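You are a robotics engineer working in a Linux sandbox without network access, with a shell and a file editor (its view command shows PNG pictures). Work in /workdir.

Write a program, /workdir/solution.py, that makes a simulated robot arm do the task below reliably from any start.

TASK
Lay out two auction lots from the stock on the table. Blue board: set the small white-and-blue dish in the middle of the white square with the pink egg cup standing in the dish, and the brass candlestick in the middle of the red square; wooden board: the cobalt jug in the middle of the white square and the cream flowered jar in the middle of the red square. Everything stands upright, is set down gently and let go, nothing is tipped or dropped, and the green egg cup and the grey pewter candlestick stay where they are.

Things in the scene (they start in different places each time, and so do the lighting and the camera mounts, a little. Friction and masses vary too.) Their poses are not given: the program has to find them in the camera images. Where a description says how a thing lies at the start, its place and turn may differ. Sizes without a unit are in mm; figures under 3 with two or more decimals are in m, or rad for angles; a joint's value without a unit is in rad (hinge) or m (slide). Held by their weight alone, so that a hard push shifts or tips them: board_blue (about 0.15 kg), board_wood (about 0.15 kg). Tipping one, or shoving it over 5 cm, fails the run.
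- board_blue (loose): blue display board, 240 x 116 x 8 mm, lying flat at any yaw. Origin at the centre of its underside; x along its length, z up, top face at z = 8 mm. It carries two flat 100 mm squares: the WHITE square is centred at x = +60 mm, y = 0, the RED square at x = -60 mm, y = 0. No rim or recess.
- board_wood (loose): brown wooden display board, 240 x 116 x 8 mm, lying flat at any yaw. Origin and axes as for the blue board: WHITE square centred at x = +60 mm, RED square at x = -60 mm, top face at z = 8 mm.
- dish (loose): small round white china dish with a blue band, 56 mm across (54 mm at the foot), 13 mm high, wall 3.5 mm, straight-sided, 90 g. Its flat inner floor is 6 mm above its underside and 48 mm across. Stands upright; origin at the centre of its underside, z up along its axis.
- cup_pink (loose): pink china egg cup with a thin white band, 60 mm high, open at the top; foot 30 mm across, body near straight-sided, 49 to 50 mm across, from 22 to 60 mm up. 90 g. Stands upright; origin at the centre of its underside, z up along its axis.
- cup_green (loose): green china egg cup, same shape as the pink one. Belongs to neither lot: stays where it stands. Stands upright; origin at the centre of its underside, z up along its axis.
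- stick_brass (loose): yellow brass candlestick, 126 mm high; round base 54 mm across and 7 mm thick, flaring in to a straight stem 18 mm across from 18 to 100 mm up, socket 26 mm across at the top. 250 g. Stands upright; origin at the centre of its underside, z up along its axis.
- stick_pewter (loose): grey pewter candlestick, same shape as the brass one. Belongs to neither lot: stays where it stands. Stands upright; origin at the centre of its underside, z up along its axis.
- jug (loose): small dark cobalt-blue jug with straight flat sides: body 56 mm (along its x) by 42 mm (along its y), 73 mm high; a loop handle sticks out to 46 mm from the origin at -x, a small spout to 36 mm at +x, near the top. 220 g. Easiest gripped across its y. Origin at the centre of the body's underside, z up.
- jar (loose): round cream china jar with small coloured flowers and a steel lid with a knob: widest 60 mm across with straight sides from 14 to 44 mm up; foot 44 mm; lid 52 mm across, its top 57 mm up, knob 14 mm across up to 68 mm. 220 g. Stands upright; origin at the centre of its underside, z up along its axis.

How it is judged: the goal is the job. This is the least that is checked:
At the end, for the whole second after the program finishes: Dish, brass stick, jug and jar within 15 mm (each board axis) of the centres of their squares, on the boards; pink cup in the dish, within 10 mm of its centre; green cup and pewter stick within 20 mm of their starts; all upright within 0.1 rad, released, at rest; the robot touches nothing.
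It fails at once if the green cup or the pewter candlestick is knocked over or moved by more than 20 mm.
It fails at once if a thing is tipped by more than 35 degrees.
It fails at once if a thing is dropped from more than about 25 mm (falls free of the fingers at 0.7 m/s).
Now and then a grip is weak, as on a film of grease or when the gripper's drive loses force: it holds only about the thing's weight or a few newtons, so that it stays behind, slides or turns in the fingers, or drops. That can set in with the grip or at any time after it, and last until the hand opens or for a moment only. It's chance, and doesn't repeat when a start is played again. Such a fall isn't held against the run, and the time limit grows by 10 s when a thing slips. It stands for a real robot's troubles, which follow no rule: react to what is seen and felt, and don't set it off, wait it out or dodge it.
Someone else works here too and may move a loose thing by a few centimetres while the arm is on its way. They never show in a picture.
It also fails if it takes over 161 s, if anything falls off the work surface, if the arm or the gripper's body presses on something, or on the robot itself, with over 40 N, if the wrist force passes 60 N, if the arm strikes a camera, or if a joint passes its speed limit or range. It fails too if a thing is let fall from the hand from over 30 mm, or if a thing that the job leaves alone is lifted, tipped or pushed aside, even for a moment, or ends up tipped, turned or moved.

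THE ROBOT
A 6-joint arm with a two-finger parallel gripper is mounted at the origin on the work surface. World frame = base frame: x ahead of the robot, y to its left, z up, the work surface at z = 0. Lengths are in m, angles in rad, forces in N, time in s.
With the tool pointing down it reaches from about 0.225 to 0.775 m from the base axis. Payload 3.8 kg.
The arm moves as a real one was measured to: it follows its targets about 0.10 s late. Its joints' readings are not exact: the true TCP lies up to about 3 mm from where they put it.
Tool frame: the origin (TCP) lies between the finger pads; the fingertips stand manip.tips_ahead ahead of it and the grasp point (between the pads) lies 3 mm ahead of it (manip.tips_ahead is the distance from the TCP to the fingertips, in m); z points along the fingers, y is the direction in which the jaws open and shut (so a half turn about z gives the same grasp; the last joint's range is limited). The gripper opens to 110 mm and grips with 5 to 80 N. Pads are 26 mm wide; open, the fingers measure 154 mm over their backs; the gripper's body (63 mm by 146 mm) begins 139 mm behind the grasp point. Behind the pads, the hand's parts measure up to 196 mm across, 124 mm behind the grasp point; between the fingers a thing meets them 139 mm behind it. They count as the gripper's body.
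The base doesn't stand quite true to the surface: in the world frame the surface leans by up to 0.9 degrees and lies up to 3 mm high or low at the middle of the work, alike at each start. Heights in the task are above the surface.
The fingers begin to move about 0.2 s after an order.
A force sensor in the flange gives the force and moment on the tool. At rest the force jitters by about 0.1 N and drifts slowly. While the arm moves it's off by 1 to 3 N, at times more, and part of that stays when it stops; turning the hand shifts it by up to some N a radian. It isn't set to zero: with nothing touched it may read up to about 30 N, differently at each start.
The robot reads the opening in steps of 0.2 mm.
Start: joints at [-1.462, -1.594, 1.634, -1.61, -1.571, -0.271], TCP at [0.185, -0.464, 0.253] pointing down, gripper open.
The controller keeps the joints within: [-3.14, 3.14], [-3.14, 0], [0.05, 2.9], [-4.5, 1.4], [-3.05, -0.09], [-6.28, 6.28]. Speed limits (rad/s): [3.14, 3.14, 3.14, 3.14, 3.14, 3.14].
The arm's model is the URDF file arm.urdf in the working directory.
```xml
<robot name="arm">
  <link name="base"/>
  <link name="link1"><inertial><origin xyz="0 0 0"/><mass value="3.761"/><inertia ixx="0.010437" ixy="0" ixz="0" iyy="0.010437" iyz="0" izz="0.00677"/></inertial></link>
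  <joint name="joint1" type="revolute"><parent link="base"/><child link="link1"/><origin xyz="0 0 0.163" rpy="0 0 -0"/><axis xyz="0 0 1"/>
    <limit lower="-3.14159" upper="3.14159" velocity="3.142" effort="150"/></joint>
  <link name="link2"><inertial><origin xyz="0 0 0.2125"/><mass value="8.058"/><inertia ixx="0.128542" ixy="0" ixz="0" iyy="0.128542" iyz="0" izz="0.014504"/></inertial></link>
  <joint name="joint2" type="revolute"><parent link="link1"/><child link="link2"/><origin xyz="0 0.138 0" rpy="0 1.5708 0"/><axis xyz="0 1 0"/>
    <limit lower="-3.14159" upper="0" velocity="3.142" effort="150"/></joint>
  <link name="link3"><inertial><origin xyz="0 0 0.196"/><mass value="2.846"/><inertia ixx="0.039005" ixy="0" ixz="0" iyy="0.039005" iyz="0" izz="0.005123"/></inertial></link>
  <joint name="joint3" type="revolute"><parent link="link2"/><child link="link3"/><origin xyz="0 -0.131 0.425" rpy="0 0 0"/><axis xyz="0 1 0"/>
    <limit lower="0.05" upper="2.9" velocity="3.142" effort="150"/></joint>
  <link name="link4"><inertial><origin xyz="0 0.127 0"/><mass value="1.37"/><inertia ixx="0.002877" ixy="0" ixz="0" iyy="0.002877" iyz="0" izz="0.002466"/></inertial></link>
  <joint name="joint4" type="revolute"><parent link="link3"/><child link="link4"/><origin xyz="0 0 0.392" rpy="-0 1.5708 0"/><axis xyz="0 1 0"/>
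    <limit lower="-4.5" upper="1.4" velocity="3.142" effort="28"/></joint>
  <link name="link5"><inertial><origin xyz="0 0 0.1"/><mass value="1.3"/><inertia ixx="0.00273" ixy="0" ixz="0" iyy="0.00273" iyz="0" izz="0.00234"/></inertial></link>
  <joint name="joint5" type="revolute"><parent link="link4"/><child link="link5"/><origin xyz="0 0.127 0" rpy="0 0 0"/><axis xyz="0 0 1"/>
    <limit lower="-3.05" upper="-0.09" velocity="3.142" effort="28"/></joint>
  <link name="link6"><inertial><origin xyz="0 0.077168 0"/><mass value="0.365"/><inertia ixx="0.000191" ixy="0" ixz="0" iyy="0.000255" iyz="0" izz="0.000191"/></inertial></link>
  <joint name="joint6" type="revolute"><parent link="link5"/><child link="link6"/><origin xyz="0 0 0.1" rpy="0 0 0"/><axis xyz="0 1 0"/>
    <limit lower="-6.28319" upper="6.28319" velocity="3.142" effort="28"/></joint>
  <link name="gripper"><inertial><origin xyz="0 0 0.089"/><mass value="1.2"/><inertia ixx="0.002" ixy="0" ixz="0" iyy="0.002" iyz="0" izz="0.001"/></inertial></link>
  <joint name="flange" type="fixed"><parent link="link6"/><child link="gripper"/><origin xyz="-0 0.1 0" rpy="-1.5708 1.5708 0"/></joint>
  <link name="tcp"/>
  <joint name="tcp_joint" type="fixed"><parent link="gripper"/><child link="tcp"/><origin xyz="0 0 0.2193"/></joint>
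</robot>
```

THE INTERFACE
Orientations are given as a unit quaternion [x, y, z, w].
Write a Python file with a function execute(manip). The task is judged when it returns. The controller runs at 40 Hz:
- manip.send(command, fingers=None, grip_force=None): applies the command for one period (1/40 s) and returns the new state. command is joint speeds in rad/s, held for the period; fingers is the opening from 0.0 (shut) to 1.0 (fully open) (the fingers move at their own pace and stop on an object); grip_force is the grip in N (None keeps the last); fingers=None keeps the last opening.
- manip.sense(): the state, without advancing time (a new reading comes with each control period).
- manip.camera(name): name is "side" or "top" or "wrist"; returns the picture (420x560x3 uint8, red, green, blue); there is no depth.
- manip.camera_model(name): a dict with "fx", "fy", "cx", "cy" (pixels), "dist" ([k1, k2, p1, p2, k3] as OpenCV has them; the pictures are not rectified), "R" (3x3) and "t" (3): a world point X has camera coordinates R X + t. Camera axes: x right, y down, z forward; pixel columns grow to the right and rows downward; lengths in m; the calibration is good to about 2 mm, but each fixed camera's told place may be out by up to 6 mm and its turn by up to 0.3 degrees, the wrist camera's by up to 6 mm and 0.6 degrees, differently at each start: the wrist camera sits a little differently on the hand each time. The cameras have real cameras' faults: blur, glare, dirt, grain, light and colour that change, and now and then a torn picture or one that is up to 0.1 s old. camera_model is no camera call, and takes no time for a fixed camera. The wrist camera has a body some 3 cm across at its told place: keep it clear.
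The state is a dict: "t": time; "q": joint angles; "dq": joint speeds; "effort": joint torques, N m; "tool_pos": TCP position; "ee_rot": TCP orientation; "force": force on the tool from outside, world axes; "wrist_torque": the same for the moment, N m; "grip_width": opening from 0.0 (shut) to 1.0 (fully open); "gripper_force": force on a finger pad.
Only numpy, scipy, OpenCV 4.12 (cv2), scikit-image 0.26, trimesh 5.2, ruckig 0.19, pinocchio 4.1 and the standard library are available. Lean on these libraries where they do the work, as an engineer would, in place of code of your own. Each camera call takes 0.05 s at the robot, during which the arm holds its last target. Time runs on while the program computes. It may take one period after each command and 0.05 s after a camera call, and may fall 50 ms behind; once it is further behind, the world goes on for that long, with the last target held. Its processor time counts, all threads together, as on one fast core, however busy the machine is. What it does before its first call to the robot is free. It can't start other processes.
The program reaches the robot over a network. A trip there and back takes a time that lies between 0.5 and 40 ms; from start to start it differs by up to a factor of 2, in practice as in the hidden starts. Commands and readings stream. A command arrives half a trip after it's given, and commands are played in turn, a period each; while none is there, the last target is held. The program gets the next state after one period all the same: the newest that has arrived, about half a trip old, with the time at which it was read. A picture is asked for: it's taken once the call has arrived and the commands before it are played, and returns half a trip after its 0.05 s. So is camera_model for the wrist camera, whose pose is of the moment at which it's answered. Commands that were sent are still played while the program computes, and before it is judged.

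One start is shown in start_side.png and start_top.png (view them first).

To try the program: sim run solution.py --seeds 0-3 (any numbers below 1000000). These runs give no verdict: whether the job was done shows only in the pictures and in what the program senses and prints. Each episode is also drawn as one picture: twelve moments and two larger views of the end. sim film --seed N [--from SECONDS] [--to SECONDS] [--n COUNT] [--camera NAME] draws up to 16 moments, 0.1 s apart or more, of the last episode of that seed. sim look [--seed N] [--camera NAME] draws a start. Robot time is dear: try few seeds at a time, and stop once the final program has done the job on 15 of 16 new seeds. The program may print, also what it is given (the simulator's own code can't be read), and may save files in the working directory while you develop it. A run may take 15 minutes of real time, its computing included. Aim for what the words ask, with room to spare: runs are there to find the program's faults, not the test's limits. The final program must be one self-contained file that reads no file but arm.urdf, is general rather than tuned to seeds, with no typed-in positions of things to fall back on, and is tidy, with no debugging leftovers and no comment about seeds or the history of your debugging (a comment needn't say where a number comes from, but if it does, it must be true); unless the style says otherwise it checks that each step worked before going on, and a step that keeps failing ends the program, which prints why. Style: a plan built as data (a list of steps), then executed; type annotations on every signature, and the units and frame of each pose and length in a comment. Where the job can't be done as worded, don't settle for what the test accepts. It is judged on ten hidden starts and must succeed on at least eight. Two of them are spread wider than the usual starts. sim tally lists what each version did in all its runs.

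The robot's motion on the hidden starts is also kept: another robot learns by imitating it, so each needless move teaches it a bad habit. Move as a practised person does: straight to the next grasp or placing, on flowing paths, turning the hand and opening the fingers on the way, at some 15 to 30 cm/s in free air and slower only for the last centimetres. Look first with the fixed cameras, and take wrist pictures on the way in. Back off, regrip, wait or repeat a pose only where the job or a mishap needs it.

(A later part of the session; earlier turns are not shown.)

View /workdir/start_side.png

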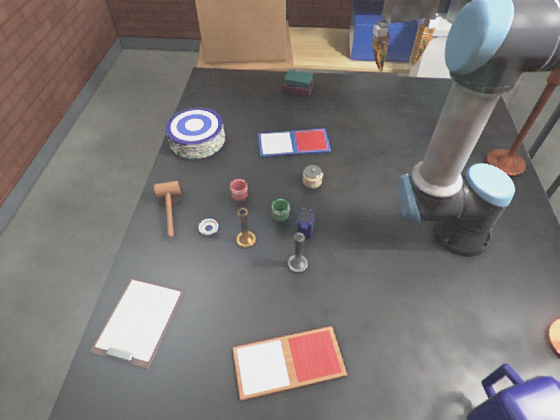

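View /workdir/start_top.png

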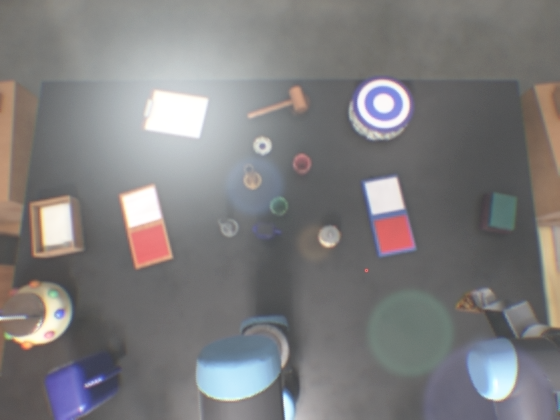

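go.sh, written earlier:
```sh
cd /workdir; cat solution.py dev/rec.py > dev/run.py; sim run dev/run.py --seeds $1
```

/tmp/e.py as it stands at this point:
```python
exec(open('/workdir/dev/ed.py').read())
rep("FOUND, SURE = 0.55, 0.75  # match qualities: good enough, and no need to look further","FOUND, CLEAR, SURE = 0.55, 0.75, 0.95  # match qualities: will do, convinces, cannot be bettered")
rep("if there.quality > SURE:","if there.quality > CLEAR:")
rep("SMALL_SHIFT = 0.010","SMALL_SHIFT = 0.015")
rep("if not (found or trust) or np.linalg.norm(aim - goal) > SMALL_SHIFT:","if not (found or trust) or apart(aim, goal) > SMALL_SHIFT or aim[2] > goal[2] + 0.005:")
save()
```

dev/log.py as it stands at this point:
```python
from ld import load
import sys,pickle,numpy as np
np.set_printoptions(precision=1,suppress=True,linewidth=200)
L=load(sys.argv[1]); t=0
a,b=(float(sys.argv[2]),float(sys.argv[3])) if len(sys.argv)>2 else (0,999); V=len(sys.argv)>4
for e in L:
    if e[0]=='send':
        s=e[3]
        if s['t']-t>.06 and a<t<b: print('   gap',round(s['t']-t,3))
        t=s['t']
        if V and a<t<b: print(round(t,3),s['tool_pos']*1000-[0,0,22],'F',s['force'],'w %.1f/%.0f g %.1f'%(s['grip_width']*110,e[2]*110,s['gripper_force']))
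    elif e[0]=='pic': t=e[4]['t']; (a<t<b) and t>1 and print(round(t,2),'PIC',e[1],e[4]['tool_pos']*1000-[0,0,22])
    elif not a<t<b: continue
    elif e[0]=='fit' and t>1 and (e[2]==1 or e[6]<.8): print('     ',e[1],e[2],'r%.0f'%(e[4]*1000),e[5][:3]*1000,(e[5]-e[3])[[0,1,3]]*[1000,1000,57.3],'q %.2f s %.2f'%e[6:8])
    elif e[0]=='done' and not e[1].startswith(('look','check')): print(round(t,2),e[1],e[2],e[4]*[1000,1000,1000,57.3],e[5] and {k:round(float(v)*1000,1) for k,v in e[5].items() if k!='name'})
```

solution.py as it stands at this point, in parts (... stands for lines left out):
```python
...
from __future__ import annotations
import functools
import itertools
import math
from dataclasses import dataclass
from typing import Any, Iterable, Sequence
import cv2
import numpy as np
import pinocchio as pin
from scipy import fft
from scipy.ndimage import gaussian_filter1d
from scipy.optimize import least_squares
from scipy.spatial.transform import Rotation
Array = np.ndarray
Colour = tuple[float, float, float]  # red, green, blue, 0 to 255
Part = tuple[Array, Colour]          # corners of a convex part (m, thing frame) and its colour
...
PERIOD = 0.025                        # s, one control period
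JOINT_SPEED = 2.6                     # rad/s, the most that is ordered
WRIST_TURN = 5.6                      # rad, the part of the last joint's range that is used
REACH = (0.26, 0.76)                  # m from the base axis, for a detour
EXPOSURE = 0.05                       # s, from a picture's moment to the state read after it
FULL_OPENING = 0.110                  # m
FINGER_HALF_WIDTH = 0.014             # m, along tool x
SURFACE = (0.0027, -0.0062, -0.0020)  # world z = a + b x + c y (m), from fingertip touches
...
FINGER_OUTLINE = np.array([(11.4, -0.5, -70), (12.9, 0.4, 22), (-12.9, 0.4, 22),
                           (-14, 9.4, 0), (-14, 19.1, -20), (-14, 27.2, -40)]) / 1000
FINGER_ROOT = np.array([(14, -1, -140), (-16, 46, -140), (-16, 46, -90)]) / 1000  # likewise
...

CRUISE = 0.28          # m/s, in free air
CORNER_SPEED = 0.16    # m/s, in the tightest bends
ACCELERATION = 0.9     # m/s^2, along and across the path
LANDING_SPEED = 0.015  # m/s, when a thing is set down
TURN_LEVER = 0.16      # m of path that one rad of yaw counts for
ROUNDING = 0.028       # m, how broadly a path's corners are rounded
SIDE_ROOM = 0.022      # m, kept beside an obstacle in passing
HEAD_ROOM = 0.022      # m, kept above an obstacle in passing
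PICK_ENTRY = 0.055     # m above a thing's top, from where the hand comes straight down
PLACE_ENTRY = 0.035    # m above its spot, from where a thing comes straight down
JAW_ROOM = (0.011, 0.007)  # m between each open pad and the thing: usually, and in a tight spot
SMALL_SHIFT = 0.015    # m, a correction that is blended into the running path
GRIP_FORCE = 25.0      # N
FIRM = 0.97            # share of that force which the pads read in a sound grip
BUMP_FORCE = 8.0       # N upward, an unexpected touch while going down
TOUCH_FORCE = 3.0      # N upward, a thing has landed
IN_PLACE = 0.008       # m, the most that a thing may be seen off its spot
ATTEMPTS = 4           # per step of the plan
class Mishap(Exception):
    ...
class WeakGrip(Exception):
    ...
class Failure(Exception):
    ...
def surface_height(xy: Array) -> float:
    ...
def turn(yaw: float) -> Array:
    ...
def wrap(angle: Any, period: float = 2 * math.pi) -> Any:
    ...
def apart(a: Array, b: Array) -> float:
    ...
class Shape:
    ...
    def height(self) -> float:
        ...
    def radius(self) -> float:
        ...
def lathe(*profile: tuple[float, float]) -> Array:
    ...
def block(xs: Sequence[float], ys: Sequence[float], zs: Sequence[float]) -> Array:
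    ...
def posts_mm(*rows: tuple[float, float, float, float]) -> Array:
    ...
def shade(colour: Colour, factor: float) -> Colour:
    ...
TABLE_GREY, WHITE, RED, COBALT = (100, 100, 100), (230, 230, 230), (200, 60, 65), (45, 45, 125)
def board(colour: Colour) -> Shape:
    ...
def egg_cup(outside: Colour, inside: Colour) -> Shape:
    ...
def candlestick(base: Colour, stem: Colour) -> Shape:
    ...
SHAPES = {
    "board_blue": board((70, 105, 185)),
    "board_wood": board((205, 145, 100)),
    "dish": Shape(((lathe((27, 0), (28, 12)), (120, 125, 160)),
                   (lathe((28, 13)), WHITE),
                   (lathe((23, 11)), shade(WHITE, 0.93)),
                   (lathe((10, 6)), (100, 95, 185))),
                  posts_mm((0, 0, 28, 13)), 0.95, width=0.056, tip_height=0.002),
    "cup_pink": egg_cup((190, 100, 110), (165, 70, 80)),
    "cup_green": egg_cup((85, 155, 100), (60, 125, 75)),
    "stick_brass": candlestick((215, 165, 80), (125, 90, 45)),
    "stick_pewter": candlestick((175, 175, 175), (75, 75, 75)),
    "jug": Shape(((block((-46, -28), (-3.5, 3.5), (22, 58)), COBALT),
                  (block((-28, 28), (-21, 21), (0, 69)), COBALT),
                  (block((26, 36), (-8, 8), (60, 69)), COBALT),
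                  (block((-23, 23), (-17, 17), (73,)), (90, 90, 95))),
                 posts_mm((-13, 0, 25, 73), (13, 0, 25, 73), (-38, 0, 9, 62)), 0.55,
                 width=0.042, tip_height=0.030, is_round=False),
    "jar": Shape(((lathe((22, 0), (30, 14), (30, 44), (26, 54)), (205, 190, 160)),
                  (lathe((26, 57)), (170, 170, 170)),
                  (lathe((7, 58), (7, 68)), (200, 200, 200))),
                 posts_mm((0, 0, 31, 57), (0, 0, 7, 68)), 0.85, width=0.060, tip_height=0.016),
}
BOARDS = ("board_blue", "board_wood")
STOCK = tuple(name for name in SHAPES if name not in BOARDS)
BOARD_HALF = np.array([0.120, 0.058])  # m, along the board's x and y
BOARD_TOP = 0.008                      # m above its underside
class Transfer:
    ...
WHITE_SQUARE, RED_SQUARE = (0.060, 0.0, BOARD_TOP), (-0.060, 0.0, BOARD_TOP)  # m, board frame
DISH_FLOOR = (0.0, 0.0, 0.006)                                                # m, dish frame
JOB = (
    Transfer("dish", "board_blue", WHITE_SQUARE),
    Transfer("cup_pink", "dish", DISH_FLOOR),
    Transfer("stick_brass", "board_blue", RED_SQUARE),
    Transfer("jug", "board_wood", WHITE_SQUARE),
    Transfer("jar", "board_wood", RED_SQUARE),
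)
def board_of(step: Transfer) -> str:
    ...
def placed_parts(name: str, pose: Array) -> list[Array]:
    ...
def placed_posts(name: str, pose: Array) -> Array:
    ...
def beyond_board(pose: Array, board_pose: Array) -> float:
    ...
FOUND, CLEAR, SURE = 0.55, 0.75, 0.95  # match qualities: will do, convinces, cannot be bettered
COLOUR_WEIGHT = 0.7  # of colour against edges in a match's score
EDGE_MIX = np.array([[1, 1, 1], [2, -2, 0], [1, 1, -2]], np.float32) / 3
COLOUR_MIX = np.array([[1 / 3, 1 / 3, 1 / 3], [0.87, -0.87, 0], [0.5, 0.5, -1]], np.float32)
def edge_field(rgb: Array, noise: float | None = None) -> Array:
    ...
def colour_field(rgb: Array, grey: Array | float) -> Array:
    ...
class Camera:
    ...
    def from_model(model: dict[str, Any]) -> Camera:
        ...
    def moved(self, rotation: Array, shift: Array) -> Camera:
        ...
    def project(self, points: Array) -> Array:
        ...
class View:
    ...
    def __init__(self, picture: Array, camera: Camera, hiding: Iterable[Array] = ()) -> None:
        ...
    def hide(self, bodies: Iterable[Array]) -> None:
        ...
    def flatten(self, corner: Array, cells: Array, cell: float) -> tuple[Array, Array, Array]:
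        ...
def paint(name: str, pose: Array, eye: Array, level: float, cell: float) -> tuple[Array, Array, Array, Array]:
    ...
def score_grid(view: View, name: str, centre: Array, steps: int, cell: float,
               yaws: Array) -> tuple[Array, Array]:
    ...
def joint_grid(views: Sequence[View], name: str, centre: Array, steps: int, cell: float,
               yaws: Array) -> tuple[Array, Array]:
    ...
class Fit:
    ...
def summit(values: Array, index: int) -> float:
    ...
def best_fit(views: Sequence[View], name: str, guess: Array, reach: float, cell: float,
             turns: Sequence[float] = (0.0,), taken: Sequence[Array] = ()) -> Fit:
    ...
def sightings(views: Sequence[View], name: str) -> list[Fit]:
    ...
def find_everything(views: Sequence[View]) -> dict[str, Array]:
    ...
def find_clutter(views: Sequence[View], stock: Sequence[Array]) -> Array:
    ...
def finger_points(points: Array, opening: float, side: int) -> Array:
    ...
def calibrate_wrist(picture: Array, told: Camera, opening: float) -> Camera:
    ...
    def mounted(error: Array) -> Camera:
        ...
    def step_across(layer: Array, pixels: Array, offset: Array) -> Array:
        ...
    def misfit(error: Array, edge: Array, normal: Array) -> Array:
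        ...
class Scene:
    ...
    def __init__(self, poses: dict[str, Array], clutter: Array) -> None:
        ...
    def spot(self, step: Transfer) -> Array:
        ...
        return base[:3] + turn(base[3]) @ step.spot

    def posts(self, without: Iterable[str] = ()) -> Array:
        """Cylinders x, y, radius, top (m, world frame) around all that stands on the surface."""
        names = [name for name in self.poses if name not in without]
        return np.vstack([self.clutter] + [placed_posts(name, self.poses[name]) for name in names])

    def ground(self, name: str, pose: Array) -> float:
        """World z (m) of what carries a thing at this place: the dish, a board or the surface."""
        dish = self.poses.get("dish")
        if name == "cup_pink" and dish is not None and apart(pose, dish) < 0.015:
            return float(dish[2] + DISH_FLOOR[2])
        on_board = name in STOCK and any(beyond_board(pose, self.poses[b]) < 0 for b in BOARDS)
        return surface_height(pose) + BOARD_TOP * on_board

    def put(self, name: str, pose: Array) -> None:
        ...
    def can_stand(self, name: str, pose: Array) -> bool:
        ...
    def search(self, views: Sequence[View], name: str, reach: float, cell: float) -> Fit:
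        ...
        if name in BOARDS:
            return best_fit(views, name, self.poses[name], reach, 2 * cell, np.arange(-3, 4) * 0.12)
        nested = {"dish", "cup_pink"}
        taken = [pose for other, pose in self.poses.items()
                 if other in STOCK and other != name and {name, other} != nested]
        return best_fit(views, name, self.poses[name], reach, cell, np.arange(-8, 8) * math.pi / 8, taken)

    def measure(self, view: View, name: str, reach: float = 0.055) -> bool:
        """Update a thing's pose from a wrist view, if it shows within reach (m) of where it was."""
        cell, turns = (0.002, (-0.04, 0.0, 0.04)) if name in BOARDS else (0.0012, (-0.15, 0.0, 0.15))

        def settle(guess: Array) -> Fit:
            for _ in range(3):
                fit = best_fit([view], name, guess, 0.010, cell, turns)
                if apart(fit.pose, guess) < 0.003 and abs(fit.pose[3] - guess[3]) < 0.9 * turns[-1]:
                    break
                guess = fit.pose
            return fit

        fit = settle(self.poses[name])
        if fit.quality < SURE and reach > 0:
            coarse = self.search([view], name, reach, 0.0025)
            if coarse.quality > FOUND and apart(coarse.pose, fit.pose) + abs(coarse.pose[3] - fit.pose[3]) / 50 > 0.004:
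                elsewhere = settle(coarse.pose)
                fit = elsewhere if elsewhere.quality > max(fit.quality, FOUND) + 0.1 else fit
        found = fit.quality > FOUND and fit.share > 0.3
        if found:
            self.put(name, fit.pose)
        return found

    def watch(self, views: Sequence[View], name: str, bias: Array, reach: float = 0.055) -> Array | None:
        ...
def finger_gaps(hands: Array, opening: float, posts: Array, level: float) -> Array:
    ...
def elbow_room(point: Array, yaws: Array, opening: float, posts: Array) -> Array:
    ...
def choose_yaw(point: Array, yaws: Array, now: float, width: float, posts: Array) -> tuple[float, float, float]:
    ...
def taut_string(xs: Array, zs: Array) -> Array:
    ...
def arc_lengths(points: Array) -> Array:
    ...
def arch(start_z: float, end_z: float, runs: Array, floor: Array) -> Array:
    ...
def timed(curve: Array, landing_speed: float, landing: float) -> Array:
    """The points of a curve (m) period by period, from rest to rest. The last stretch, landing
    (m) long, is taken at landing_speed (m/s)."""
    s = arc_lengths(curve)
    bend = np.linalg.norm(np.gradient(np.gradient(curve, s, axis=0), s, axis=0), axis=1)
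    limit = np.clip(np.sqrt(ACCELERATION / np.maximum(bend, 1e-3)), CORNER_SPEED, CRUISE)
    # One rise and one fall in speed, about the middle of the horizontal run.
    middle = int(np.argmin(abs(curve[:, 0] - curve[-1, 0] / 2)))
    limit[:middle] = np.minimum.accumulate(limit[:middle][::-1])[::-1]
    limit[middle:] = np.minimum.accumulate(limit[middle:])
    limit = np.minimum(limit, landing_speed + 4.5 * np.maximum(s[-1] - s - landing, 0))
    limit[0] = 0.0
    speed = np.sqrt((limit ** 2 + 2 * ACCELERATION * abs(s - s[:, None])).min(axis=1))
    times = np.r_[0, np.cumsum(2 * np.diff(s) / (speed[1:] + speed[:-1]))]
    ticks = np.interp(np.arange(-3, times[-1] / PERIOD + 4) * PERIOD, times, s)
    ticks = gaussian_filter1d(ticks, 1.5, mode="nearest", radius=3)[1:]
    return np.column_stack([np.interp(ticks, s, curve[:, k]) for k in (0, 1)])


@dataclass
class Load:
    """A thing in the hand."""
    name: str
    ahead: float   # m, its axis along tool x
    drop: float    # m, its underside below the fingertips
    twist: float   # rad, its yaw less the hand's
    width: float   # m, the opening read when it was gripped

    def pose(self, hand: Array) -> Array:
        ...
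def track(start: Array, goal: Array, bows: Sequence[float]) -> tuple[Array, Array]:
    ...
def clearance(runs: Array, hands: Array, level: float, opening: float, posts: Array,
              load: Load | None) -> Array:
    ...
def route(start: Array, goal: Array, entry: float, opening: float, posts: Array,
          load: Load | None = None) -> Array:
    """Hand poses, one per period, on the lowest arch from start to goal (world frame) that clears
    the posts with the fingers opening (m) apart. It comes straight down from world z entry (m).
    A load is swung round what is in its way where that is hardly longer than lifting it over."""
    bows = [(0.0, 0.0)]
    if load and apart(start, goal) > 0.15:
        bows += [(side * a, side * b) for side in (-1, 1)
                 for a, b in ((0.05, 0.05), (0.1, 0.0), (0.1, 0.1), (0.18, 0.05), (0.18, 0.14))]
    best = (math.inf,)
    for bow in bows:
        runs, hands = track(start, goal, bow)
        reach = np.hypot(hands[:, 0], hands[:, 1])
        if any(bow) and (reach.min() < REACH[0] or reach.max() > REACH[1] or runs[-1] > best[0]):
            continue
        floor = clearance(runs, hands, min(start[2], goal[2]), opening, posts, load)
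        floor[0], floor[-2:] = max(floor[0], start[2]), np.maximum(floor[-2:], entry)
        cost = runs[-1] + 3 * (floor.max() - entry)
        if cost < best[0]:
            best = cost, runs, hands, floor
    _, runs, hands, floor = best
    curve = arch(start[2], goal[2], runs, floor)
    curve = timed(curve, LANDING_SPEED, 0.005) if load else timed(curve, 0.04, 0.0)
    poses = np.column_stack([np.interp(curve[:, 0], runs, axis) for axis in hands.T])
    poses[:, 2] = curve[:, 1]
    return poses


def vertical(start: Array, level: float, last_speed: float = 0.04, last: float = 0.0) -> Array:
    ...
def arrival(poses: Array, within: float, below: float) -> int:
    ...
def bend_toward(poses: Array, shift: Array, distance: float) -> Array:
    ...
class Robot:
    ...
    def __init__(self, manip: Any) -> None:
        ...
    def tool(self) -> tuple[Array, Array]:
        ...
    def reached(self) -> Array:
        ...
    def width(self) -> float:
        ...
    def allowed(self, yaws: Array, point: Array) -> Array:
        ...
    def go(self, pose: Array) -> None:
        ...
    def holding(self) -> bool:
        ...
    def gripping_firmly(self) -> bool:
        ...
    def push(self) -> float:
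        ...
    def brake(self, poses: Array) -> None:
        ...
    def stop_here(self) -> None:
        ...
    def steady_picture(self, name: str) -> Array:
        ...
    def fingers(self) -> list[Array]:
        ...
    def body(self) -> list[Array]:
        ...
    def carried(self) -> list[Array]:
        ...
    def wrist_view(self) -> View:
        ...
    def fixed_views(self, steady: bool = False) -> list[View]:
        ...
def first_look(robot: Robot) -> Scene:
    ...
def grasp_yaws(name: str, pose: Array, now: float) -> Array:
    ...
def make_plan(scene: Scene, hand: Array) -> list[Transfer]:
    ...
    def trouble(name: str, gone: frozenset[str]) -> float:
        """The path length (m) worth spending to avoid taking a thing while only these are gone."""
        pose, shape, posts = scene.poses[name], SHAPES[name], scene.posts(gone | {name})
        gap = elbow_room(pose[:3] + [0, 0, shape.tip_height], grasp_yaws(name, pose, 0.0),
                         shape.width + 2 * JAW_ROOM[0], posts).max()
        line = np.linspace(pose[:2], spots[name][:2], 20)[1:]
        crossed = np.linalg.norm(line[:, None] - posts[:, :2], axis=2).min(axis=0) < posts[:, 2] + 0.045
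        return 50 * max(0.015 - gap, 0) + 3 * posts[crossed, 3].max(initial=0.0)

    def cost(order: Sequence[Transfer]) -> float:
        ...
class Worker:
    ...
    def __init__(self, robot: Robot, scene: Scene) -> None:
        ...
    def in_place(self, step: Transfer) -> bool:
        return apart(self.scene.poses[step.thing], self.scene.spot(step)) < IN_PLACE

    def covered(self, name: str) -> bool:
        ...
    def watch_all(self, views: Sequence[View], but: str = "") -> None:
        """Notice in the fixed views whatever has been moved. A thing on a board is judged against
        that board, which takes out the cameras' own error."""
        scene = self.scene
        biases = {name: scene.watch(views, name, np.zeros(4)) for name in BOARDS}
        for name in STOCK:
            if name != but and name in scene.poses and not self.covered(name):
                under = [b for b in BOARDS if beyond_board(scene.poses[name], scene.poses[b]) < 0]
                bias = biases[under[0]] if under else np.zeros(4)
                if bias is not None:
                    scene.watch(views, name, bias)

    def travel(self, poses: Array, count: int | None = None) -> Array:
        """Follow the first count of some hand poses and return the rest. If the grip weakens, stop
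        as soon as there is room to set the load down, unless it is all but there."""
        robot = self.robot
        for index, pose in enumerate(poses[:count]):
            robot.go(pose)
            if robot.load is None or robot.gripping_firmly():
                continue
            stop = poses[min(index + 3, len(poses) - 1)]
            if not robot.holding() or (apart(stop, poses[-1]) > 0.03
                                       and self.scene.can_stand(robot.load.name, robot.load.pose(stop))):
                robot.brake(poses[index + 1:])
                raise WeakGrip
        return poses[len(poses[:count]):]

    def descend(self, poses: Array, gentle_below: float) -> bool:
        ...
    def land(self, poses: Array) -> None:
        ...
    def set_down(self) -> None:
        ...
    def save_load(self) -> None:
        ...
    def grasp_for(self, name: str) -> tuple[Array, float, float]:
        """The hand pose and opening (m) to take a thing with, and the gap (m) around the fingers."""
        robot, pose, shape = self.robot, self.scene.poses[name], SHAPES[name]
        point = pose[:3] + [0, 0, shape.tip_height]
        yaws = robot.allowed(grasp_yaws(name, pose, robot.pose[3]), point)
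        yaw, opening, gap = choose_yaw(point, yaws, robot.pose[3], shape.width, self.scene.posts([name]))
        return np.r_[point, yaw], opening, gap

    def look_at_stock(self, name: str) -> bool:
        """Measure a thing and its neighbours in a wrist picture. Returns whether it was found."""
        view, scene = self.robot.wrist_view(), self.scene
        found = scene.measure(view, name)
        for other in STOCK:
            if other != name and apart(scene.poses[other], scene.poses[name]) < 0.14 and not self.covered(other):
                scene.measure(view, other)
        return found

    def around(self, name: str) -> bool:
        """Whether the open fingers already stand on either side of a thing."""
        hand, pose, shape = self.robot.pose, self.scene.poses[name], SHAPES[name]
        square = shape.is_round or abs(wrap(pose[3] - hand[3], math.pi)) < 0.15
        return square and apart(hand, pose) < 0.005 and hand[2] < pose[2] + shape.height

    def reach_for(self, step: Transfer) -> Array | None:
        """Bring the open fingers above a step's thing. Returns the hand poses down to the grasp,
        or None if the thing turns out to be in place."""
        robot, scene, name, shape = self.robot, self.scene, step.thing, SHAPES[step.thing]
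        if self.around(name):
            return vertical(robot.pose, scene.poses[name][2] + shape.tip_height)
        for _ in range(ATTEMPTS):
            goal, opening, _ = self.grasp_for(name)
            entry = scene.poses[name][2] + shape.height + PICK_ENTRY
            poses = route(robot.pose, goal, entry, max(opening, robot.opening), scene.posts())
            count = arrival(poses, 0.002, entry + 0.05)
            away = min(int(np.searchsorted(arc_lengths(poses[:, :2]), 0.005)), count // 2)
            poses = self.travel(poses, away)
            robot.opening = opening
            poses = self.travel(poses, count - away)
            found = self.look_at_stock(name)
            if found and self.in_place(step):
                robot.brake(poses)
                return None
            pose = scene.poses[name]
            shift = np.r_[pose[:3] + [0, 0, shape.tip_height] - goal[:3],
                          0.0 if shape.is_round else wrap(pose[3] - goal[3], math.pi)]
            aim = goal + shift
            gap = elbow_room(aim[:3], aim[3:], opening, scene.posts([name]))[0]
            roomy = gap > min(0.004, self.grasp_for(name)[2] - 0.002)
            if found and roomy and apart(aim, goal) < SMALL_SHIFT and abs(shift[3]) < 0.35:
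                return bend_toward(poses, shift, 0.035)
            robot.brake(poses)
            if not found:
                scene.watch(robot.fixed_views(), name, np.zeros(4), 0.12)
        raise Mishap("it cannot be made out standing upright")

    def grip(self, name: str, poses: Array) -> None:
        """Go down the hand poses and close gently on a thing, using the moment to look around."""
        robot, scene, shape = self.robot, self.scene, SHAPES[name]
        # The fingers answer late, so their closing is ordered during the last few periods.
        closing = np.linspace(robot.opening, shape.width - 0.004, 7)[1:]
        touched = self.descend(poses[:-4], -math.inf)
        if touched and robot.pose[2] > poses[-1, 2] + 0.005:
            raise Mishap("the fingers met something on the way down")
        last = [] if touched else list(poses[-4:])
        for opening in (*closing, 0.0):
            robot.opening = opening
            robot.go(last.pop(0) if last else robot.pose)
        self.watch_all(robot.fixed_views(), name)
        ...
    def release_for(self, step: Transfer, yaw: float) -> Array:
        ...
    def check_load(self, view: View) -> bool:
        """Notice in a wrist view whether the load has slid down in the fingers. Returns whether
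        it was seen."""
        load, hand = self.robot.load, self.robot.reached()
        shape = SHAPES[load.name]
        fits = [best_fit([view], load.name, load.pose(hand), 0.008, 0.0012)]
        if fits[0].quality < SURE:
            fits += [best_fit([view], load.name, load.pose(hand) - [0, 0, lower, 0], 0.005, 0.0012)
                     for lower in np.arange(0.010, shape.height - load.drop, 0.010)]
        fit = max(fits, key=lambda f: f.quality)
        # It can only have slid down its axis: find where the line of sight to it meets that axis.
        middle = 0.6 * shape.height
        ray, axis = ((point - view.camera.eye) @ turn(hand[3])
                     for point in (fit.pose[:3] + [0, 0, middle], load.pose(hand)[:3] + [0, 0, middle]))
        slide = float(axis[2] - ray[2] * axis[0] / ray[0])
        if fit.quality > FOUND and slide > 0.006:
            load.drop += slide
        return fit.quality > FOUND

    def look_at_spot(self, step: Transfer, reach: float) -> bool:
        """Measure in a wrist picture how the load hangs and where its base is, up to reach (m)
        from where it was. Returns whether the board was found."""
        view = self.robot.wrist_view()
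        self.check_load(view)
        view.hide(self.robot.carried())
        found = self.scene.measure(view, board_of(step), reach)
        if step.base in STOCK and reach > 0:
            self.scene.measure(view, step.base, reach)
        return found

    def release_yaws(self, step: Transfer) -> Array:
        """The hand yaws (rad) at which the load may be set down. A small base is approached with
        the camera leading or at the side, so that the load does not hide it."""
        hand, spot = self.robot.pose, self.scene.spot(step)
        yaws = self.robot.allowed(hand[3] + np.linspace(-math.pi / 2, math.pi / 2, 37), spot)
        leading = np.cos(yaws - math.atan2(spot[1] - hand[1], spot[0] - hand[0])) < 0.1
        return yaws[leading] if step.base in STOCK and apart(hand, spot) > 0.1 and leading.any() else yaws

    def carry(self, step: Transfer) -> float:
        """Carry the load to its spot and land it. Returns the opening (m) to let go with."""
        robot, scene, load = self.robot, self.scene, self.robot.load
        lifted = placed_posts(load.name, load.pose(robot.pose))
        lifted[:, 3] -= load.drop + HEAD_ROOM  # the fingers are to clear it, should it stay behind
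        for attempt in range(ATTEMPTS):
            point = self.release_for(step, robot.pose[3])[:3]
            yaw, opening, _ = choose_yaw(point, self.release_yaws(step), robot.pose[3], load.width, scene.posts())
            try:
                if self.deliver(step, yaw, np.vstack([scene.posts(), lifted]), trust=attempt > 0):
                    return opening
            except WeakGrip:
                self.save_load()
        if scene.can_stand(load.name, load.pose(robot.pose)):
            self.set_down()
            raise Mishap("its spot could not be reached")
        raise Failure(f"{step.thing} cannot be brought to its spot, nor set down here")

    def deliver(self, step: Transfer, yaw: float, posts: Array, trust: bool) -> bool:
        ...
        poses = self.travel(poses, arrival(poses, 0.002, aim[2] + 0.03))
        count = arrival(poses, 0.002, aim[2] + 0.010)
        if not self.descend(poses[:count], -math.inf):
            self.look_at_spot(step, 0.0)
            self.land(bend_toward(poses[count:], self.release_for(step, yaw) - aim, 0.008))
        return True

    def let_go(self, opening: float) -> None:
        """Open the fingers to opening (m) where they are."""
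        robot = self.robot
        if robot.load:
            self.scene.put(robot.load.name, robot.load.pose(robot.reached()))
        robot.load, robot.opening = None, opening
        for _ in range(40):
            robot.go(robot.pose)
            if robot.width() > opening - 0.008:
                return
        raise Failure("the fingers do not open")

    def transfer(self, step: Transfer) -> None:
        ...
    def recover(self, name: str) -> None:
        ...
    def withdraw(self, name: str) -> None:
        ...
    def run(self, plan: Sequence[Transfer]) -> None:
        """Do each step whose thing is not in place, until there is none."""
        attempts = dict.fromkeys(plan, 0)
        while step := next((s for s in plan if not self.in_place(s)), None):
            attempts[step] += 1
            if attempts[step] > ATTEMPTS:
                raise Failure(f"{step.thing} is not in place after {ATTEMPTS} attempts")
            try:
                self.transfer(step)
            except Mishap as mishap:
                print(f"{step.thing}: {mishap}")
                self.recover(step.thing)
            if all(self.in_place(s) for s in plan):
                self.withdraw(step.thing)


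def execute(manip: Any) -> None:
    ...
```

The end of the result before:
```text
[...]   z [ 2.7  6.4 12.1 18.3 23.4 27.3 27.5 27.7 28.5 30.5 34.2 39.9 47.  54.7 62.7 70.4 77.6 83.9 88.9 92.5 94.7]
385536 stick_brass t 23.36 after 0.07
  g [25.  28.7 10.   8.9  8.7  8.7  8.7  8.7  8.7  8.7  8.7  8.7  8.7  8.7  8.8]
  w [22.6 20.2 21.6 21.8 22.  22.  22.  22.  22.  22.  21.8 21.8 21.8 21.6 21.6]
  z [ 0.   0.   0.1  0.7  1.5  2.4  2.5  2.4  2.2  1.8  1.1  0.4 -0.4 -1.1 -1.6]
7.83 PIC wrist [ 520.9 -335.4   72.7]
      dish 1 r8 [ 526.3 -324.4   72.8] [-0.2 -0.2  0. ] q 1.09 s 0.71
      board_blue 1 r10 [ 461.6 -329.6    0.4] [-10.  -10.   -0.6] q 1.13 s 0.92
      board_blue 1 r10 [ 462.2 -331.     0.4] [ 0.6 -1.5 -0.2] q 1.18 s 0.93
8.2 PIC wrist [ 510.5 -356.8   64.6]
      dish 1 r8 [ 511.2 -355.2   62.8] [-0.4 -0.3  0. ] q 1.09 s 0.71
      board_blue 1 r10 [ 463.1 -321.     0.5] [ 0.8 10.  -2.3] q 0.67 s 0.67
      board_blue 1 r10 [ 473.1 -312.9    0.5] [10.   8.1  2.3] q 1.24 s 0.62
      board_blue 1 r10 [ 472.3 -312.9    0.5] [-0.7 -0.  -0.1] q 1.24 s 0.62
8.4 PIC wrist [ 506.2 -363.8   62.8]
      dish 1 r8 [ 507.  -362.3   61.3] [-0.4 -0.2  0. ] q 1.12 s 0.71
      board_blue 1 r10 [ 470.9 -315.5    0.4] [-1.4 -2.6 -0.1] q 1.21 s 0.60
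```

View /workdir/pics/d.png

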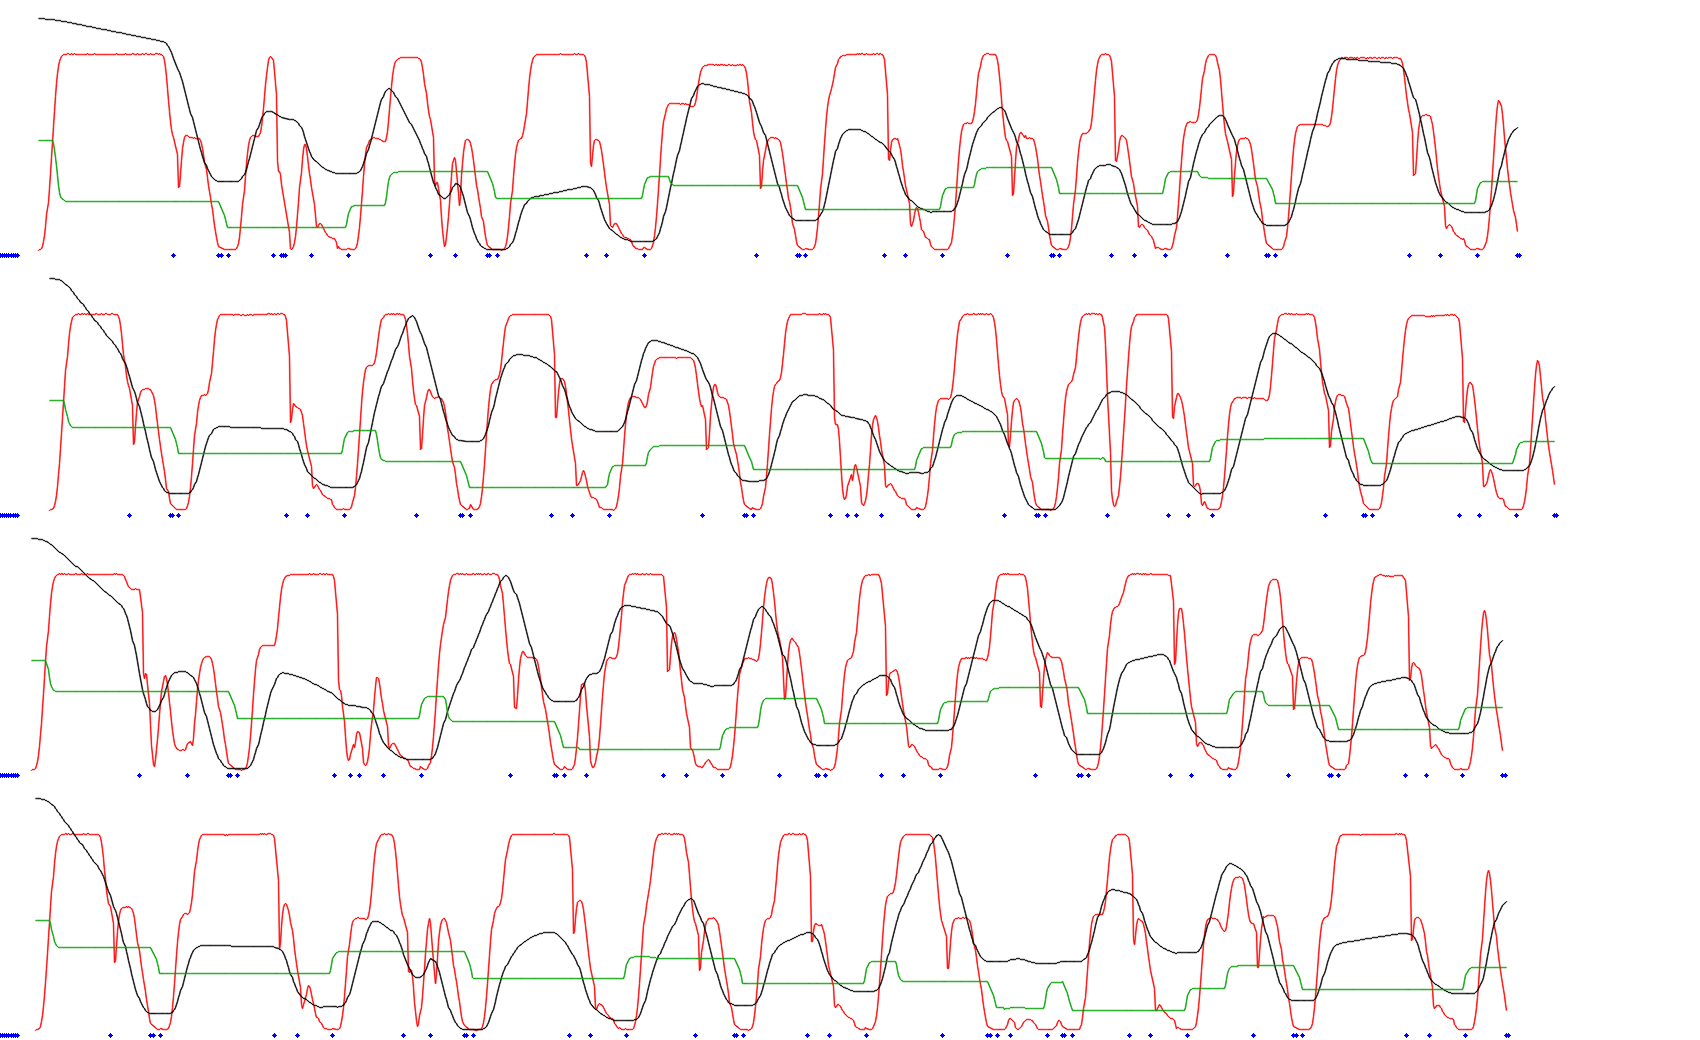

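```bash
cd /workdir; python dev/log.py 633256 6.2 6.9; cat > /tmp/e.py <<'E'
exec(open('/workdir/dev/ed.py').read())
rep('''for a, b in ((0.05, 0.05), (0.1, 0.0), (0.1, 0.1), (0.18, 0.05), (0.18, 0.14))]''','''for a, b in DETOURS]''')
rep('''[(side * a, side * b) for side in (-1, 1)
                 for a''','''[(side * a, side * b) for side in (-1, 1) for a''')
rep("cost = runs[-1] + 3 * (floor.max() - entry)","cost = runs[-1] + HEIGHT_COST * (floor.max() - entry)")
rep("SIDE_ROOM = 0.022 ",'''HEIGHT_COST = 3.5      # m of level path that are worth going to carry a thing 1 m lower
# m to one side, for the inner Bezier points of the curves that a load may be carried along.
DETOURS = ((0.05, 0.05), (0.1, 0.0), (0.0, 0.1), (0.1, 0.1), (0.18, 0.05), (0.05, 0.18), (0.17, 0.17))
SIDE_ROOM = 0.022 ''')
rep("SMALL_SHIFT = 0.015    # m, a correction that is blended into the running path","""SMALL_SHIFT = 0.024    # m, the largest correction that is blended into the running path
DOUBTFUL = 0.010       # m, a base seen this far off in passing is looked at twice""")
rep('''        line = np.linspace(pose[:2], spots[name][:2], 20)[1:]
''','''        posts = np.vstack([posts] + [placed_posts(other, np.r_[spots[other], 0]) for other in gone])
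        line = np.linspace(pose[:2], spots[name][:2], 20)[1:]
''')
rep("+ 3 * posts[crossed, 3]","+ HEIGHT_COST * posts[crossed, 3]")

# placed things are only followed when they have clearly moved
rep('''    def measure(self, view: View, name: str, reach: float = 0.055) -> bool:
        """Update a thing's pose from a wrist view, if it shows within reach (m) of where it was."""''','''    def measure(self, view: View, name: str, reach: float = 0.055, slack: float = 0.0) -> bool:
        """Update a thing's pose from a wrist view, if it shows within reach (m) of where it was
        but not within slack (m). Returns whether it shows."""''')
rep('''        if found:
            self.put(name, fit.pose)''','''        if found and apart(fit.pose, self.poses[name]) >= slack:
            self.put(name, fit.pose)''')
rep('''    def ground(self''','''    def board_under(self, pose: Array) -> str | None:
        """The board within whose outline a pose lies."""
        return next((name for name in BOARDS if beyond_board(pose, self.poses[name]) < 0), None)

    def ground(self''')
rep('''        on_board = name in STOCK and any(beyond_board(pose, self.poses[b]) < 0 for b in BOARDS)
        return surface_height(pose) + BOARD_TOP * on_board''','''        return surface_height(pose) + (BOARD_TOP if name in STOCK and self.board_under(pose) else 0.0)''')
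rep('''                under = [b for b in BOARDS if beyond_board(scene.poses[name], scene.poses[b]) < 0]
                bias = biases[under[0]] if under else np.zeros(4)
''','''                under = scene.board_under(scene.poses[name])
                bias = biases[under] if under else np.zeros(4)
''')
between("    def look_at_stock(","    def around(",'''    def look_at_stock(self, name: str) -> bool:
        """Measure a thing and its neighbours on the bare surface in a wrist picture. Returns
        whether it was found."""
        view, scene = self.robot.wrist_view(), self.scene
        found = scene.measure(view, name)
        for other in STOCK:
            pose = scene.poses[other]
            if other != name and apart(pose, scene.poses[name]) < 0.14 and not scene.board_under(pose):
                scene.measure(view, other)
        return found

''')
between("    def reach_for(","    def grip(",'''    def reach_for(self, step: Transfer) -> Array | None:
        """Bring the open fingers above a step's thing. Returns the hand poses on to the grasp, or
        None if the thing turns out to be in place."""
        robot, scene, name, shape = self.robot, self.scene, step.thing, SHAPES[step.thing]
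        if self.around(name):
            return vertical(robot.pose, scene.poses[name][2] + shape.tip_height)
        for _ in range(ATTEMPTS):
            goal, opening, _ = self.grasp_for(name)
            entry = scene.poses[name][2] + shape.height + PICK_ENTRY
            poses = route(robot.pose, goal, entry, max(opening, robot.opening), scene.posts())
            count = arrival(poses, 0.002, entry + 0.05)
            clear = min(int(np.searchsorted(arc_lengths(poses[:, :2]), 0.005)), count // 2)
            poses = self.travel(poses, clear)
            robot.opening = opening
            poses = self.travel(poses, count - clear)
            if self.look_at_stock(name) and not self.in_place(step):
                shift = self.correction(name, goal, opening)
                if shift is not None:
                    return bend_toward(poses, shift, 0.040)
            robot.brake(poses)
            if not self.look_at_stock(name):
                scene.watch(robot.fixed_views(), name, np.zeros(4), 0.12)
            elif self.in_place(step):
                return None
            else:
                goal, robot.opening, _ = self.grasp_for(name)
                return route(robot.pose, goal, min(entry, robot.pose[2]), max(opening, robot.opening), scene.posts())
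        raise Mishap("it cannot be made out standing upright")

    def correction(self, name: str, goal: Array, opening: float) -> Array | None:
        """The shift [x, y, z, yaw] from a planned grasp to the thing as last seen, or None if it
        is large or would crowd the fingers, opening (m) apart."""
        pose, shape = self.scene.poses[name], SHAPES[name]
        twist = 0.0 if shape.is_round else wrap(pose[3] - goal[3], math.pi)
        aim = np.r_[pose[:3] + [0, 0, shape.tip_height], goal[3] + twist]
        gap = elbow_room(aim[:3], aim[3:], opening, self.scene.posts([name]))[0]
        roomy = gap > min(0.004, self.grasp_for(name)[2] - 0.002)
        return aim - goal if roomy and apart(aim, goal) < SMALL_SHIFT and abs(twist) < 0.35 else None

''')
rep('''            self.scene.measure(view, step.base, reach)
''','''            self.scene.measure(view, step.base, reach, slack=0.005)
''')
rep('''        if fit.quality > FOUND and slide > 0.006:''','''        if fit.quality > FOUND and slide > (0.004 if load.was_loose else 0.010):''')
rep('''    width: float   # m, the opening read when it was gripped
''','''    width: float   # m, the opening read when it was gripped
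    was_loose: bool = False  # whether the grip on it has been felt to weaken
''')
rep('''            stop = poses[min(index + 3''','''            robot.load.was_loose = True
            stop = poses[min(index + 3''')
between("    def carry(","    def let_go",'''    def base_ready(self, step: Transfer) -> bool:
        """Whether a step's base is in place, if it is itself one of the things to be placed."""
        return all(self.in_place(below) for below in JOB if below.thing == step.base)

    def carry(self, step: Transfer) -> float:
        """Carry the load to its spot and land it, or back if its base has been pushed out of
        place. Returns the opening (m) to let go with."""
        robot, scene, load = self.robot, self.scene, self.robot.load
        origin = load.pose(robot.pose)
        lifted = placed_posts(load.name, origin)
        lifted[:, 3] -= load.drop + HEAD_ROOM  # the fingers are to clear it, should it stay behind
        for attempt in range(2 * ATTEMPTS):
            if not self.base_ready(step):
                board_pose = scene.poses[board_of(step)]
                step = Transfer(step.thing, board_of(step), tuple((origin - board_pose)[:3] @ turn(board_pose[3])))
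            point = self.release_for(step, robot.pose[3])[:3]
            yaw, opening, _ = choose_yaw(point, self.release_yaws(step), robot.pose[3], load.width, scene.posts())
            try:
                if self.deliver(step, yaw, np.vstack([scene.posts(), lifted]), trust=attempt > 0):
                    return opening
            except WeakGrip:
                self.save_load()
        raise Failure(f"{step.thing} cannot be brought to its spot")

    def deliver(self, step: Transfer, yaw: float, posts: Array, trust: bool) -> bool:
        """Take the load past the posts and land it with the hand at yaw (rad). Stops and returns
        False if the spot has moved far or, unless it is taken on trust, cannot be seen."""
        robot = self.robot
        goal = self.release_for(step, yaw)
        poses = route(robot.pose, goal - [0, 0, 0.003, 0], goal[2] + PLACE_ENTRY, robot.load.width, posts, robot.load)
        poses = self.travel(poses, arrival(poses, 0.025 if step.base in STOCK else 0.012, goal[2] + 0.11))
        found = self.look_at_spot(step, 0.055)
        if not found or apart(self.release_for(step, yaw), goal) > DOUBTFUL:  # it may be a stale picture
            poses = self.travel(poses, 2)
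            found = self.look_at_spot(step, 0.055)
        aim = self.release_for(step, yaw)
        on_course = apart(aim, goal) < SMALL_SHIFT and aim[2] < goal[2] + 0.005 and self.base_ready(step)
        if not (on_course and (found or trust)):
            robot.brake(poses)
            if not found:
                self.watch_all(robot.fixed_views())
            return False
        poses = bend_toward(poses, aim - goal, 0.030)
        poses = self.travel(poses, arrival(poses, 0.002, aim[2] + 0.03))
        count = arrival(poses, 0.002, aim[2] + 0.010)
        if not self.descend(poses[:count], -math.inf):
            self.look_at_spot(step, 0.0)
            self.land(bend_toward(poses[count:], self.release_for(step, yaw) - aim, 0.008))
        return True

''')
rep('''        return apart(self.scene.poses[step.thing], self.scene.spot(step)) < IN_PLACE
''','''        """Whether a step's thing is on its spot. The dish cannot be taken from under the cup, so
        with the cup in it only a larger error counts."""
        off = apart(self.scene.poses[step.thing], self.scene.spot(step))
        return off < (2 * IN_PLACE if self.covered(step.thing) else IN_PLACE)
''')
rep('''                raise Failure(f"{step.thing} is not in place after {ATTEMPTS} attempts")
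''','''                raise Failure(f"{step.thing} is not in place after {ATTEMPTS} attempts")
            if self.covered(step.thing):
                raise Failure("the dish is off its spot with the cup standing in it")
''')
rep("(2 * IN_PLACE if","(1.5 * IN_PLACE if")
save()
E
python /tmp/e.py; sed -i "s/if k!='name'/if k not in ('name','was_loose')/" dev/log.py; sh dev/go.sh 17,19-25 | grep -v drawn
```

```text
6.4 PIC wrist [518.8 285.5 136.5]
      stick_brass 1 r8 [527.3 276.7  67.9] [-0.  -0.2  0. ] q 1.12 s 0.61
      board_blue 1 r10 [470.6 380.8  -1. ] [-7.  10.  -2.3] q 0.20 s 0.24
      board_blue 1 r10 [465.2 389.3  -1. ] [-5.4  8.6  2.3] q 0.35 s 0.20
      board_blue 1 r10 [465.7 389.4  -1. ] [ 0.5  0.1 -0.6] q 0.36 s 0.20
      board_blue 1 r55 [465.9 389.5  -1. ] [-11.7  18.7   2. ] q 0.32 s 0.15
6.6 PIC side [504.4 299.7 130.9]
6.65 PIC top [503.6 300.4 130.4]
      cup_green 2 r15 [449.1 108.4  -0.3] [ 4.1 -4.2  0. ] q 0.08 s 0.11
6.7 PIC wrist [503.4 300.6 130.2]
      stick_brass 1 r8 [503.6 300.3  60.4] [ 0.  -0.2  0. ] q 1.10 s 0.61
      board_blue 1 r10 [478.5 376.2  -1. ] [ 0.9  5.5 -0.5] q 0.64 s 0.43
      board_blue 1 r10 [478.8 376.2  -1. ] [ 0.4 -0.  -0.1] q 0.66 s 0.43
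      board_blue 1 r55 [478.7 375.9  -1. ] [ 1.1  5.1 -0. ] q 0.68 s 0.40
seed 17: ran (36.09 s, 0.49 s of it while the program computed)
  peaks (forces smoothed over 0.04 s; joint_speed as a share of its limit): {'wrist_N': 9.24, 'joint_speed': 0.51}
  printed:
    Both lots are laid out. Seen off their spots (mm): dish 4.2, jug 1.9, stick_brass 0.4, jar 0.9, cup_pink 1.1
    log 736790
seed 19: ran (34.99 s, 0.38 s of it while the program computed)
  peaks (forces smoothed over 0.04 s; joint_speed as a share of its limit): {'wrist_N': 8.02, 'joint_speed': 0.36}
  printed:
    Both lots are laid out. Seen off their spots (mm): stick_brass 0.5, jar 0.1, jug 2.5, dish 0.4, cup_pink 1.0
    log 720137
seed 20: ran (37.93 s, 0.39 s of it while the program computed)
  peaks (forces smoothed over 0.04 s; joint_speed as a share of its limit): {'wrist_N': 9.76, 'joint_speed': 0.25}; upsets: ['dish was moved 26 mm at 2.4 s']
  printed:
    Both lots are laid out. Seen off their spots (mm): dish 0.9, jar 2.5, stick_brass 0.3, jug 1.5, cup_pink 0.5
    log 654671
seed 21: ran (33.23 s, 0.57 s of it while the program computed)
  peaks (forces smoothed over 0.04 s; joint_speed as a share of its limit): {'wrist_N': 11.14, 'joint_speed': 0.23}
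  printed:
    Both lots are laid out. Seen off their spots (mm): stick_brass 0.4, dish 0.3, jug 0.9, cup_pink 1.0, jar 0.2
    log 597235
seed 22: ran (35.68 s, 0.52 s of it while the program computed)
  peaks (forces smoothed over 0.04 s; joint_speed as a share of its limit): {'wrist_N': 11.24, 'joint_speed': 0.33}
  printed:
    Both lots are laid out. Seen off their spots (mm): jug 1.5, dish 1.0, cup_pink 0.7, jar 0.6, stick_brass 1.5
    log 231425
seed 23: ran (37.73 s, 0.36 s of it while the program computed)
  peaks (forces smoothed over 0.04 s; joint_speed as a share of its limit): {'wrist_N': 8.93, 'joint_speed': 0.49}; upsets: ['dish was moved 27 mm at 2.8 s']
  printed:
    jug: the grip weakened, so it was set down to be gripped anew
    Both lots are laid out. Seen off their spots (mm): jug 1.7, jar 0.2, dish 3.4, cup_pink 0.5, stick_brass 0.8
    log 386563
seed 24: ran (38.08 s, 0.38 s of it while the program computed)
  peaks (forces smoothed over 0.04 s; joint_speed as a share of its limit): {'wrist_N': 7.65, 'joint_speed': 0.29}; upsets: ['dish was moved 35 mm at 2.2 s']
  printed:
    Both lots are laid out. Seen off their spots (mm): jug 1.3, stick_brass 0.3, dish 1.1, jar 0.9, cup_pink 2.6
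    log 367442
seed 25: ran (35.13 s, 0.38 s of it while the program computed)
  peaks (forces smoothed over 0.04 s; joint_speed as a share of its limit): {'wrist_N': 8.35, 'joint_speed': 0.48}
  printed:
    Both lots are laid out. Seen off their spots (mm): stick_brass 2.8, jar 5.0, jug 1.6, dish 0.7, cup_pink 3.2
    log 557882
8 run
```

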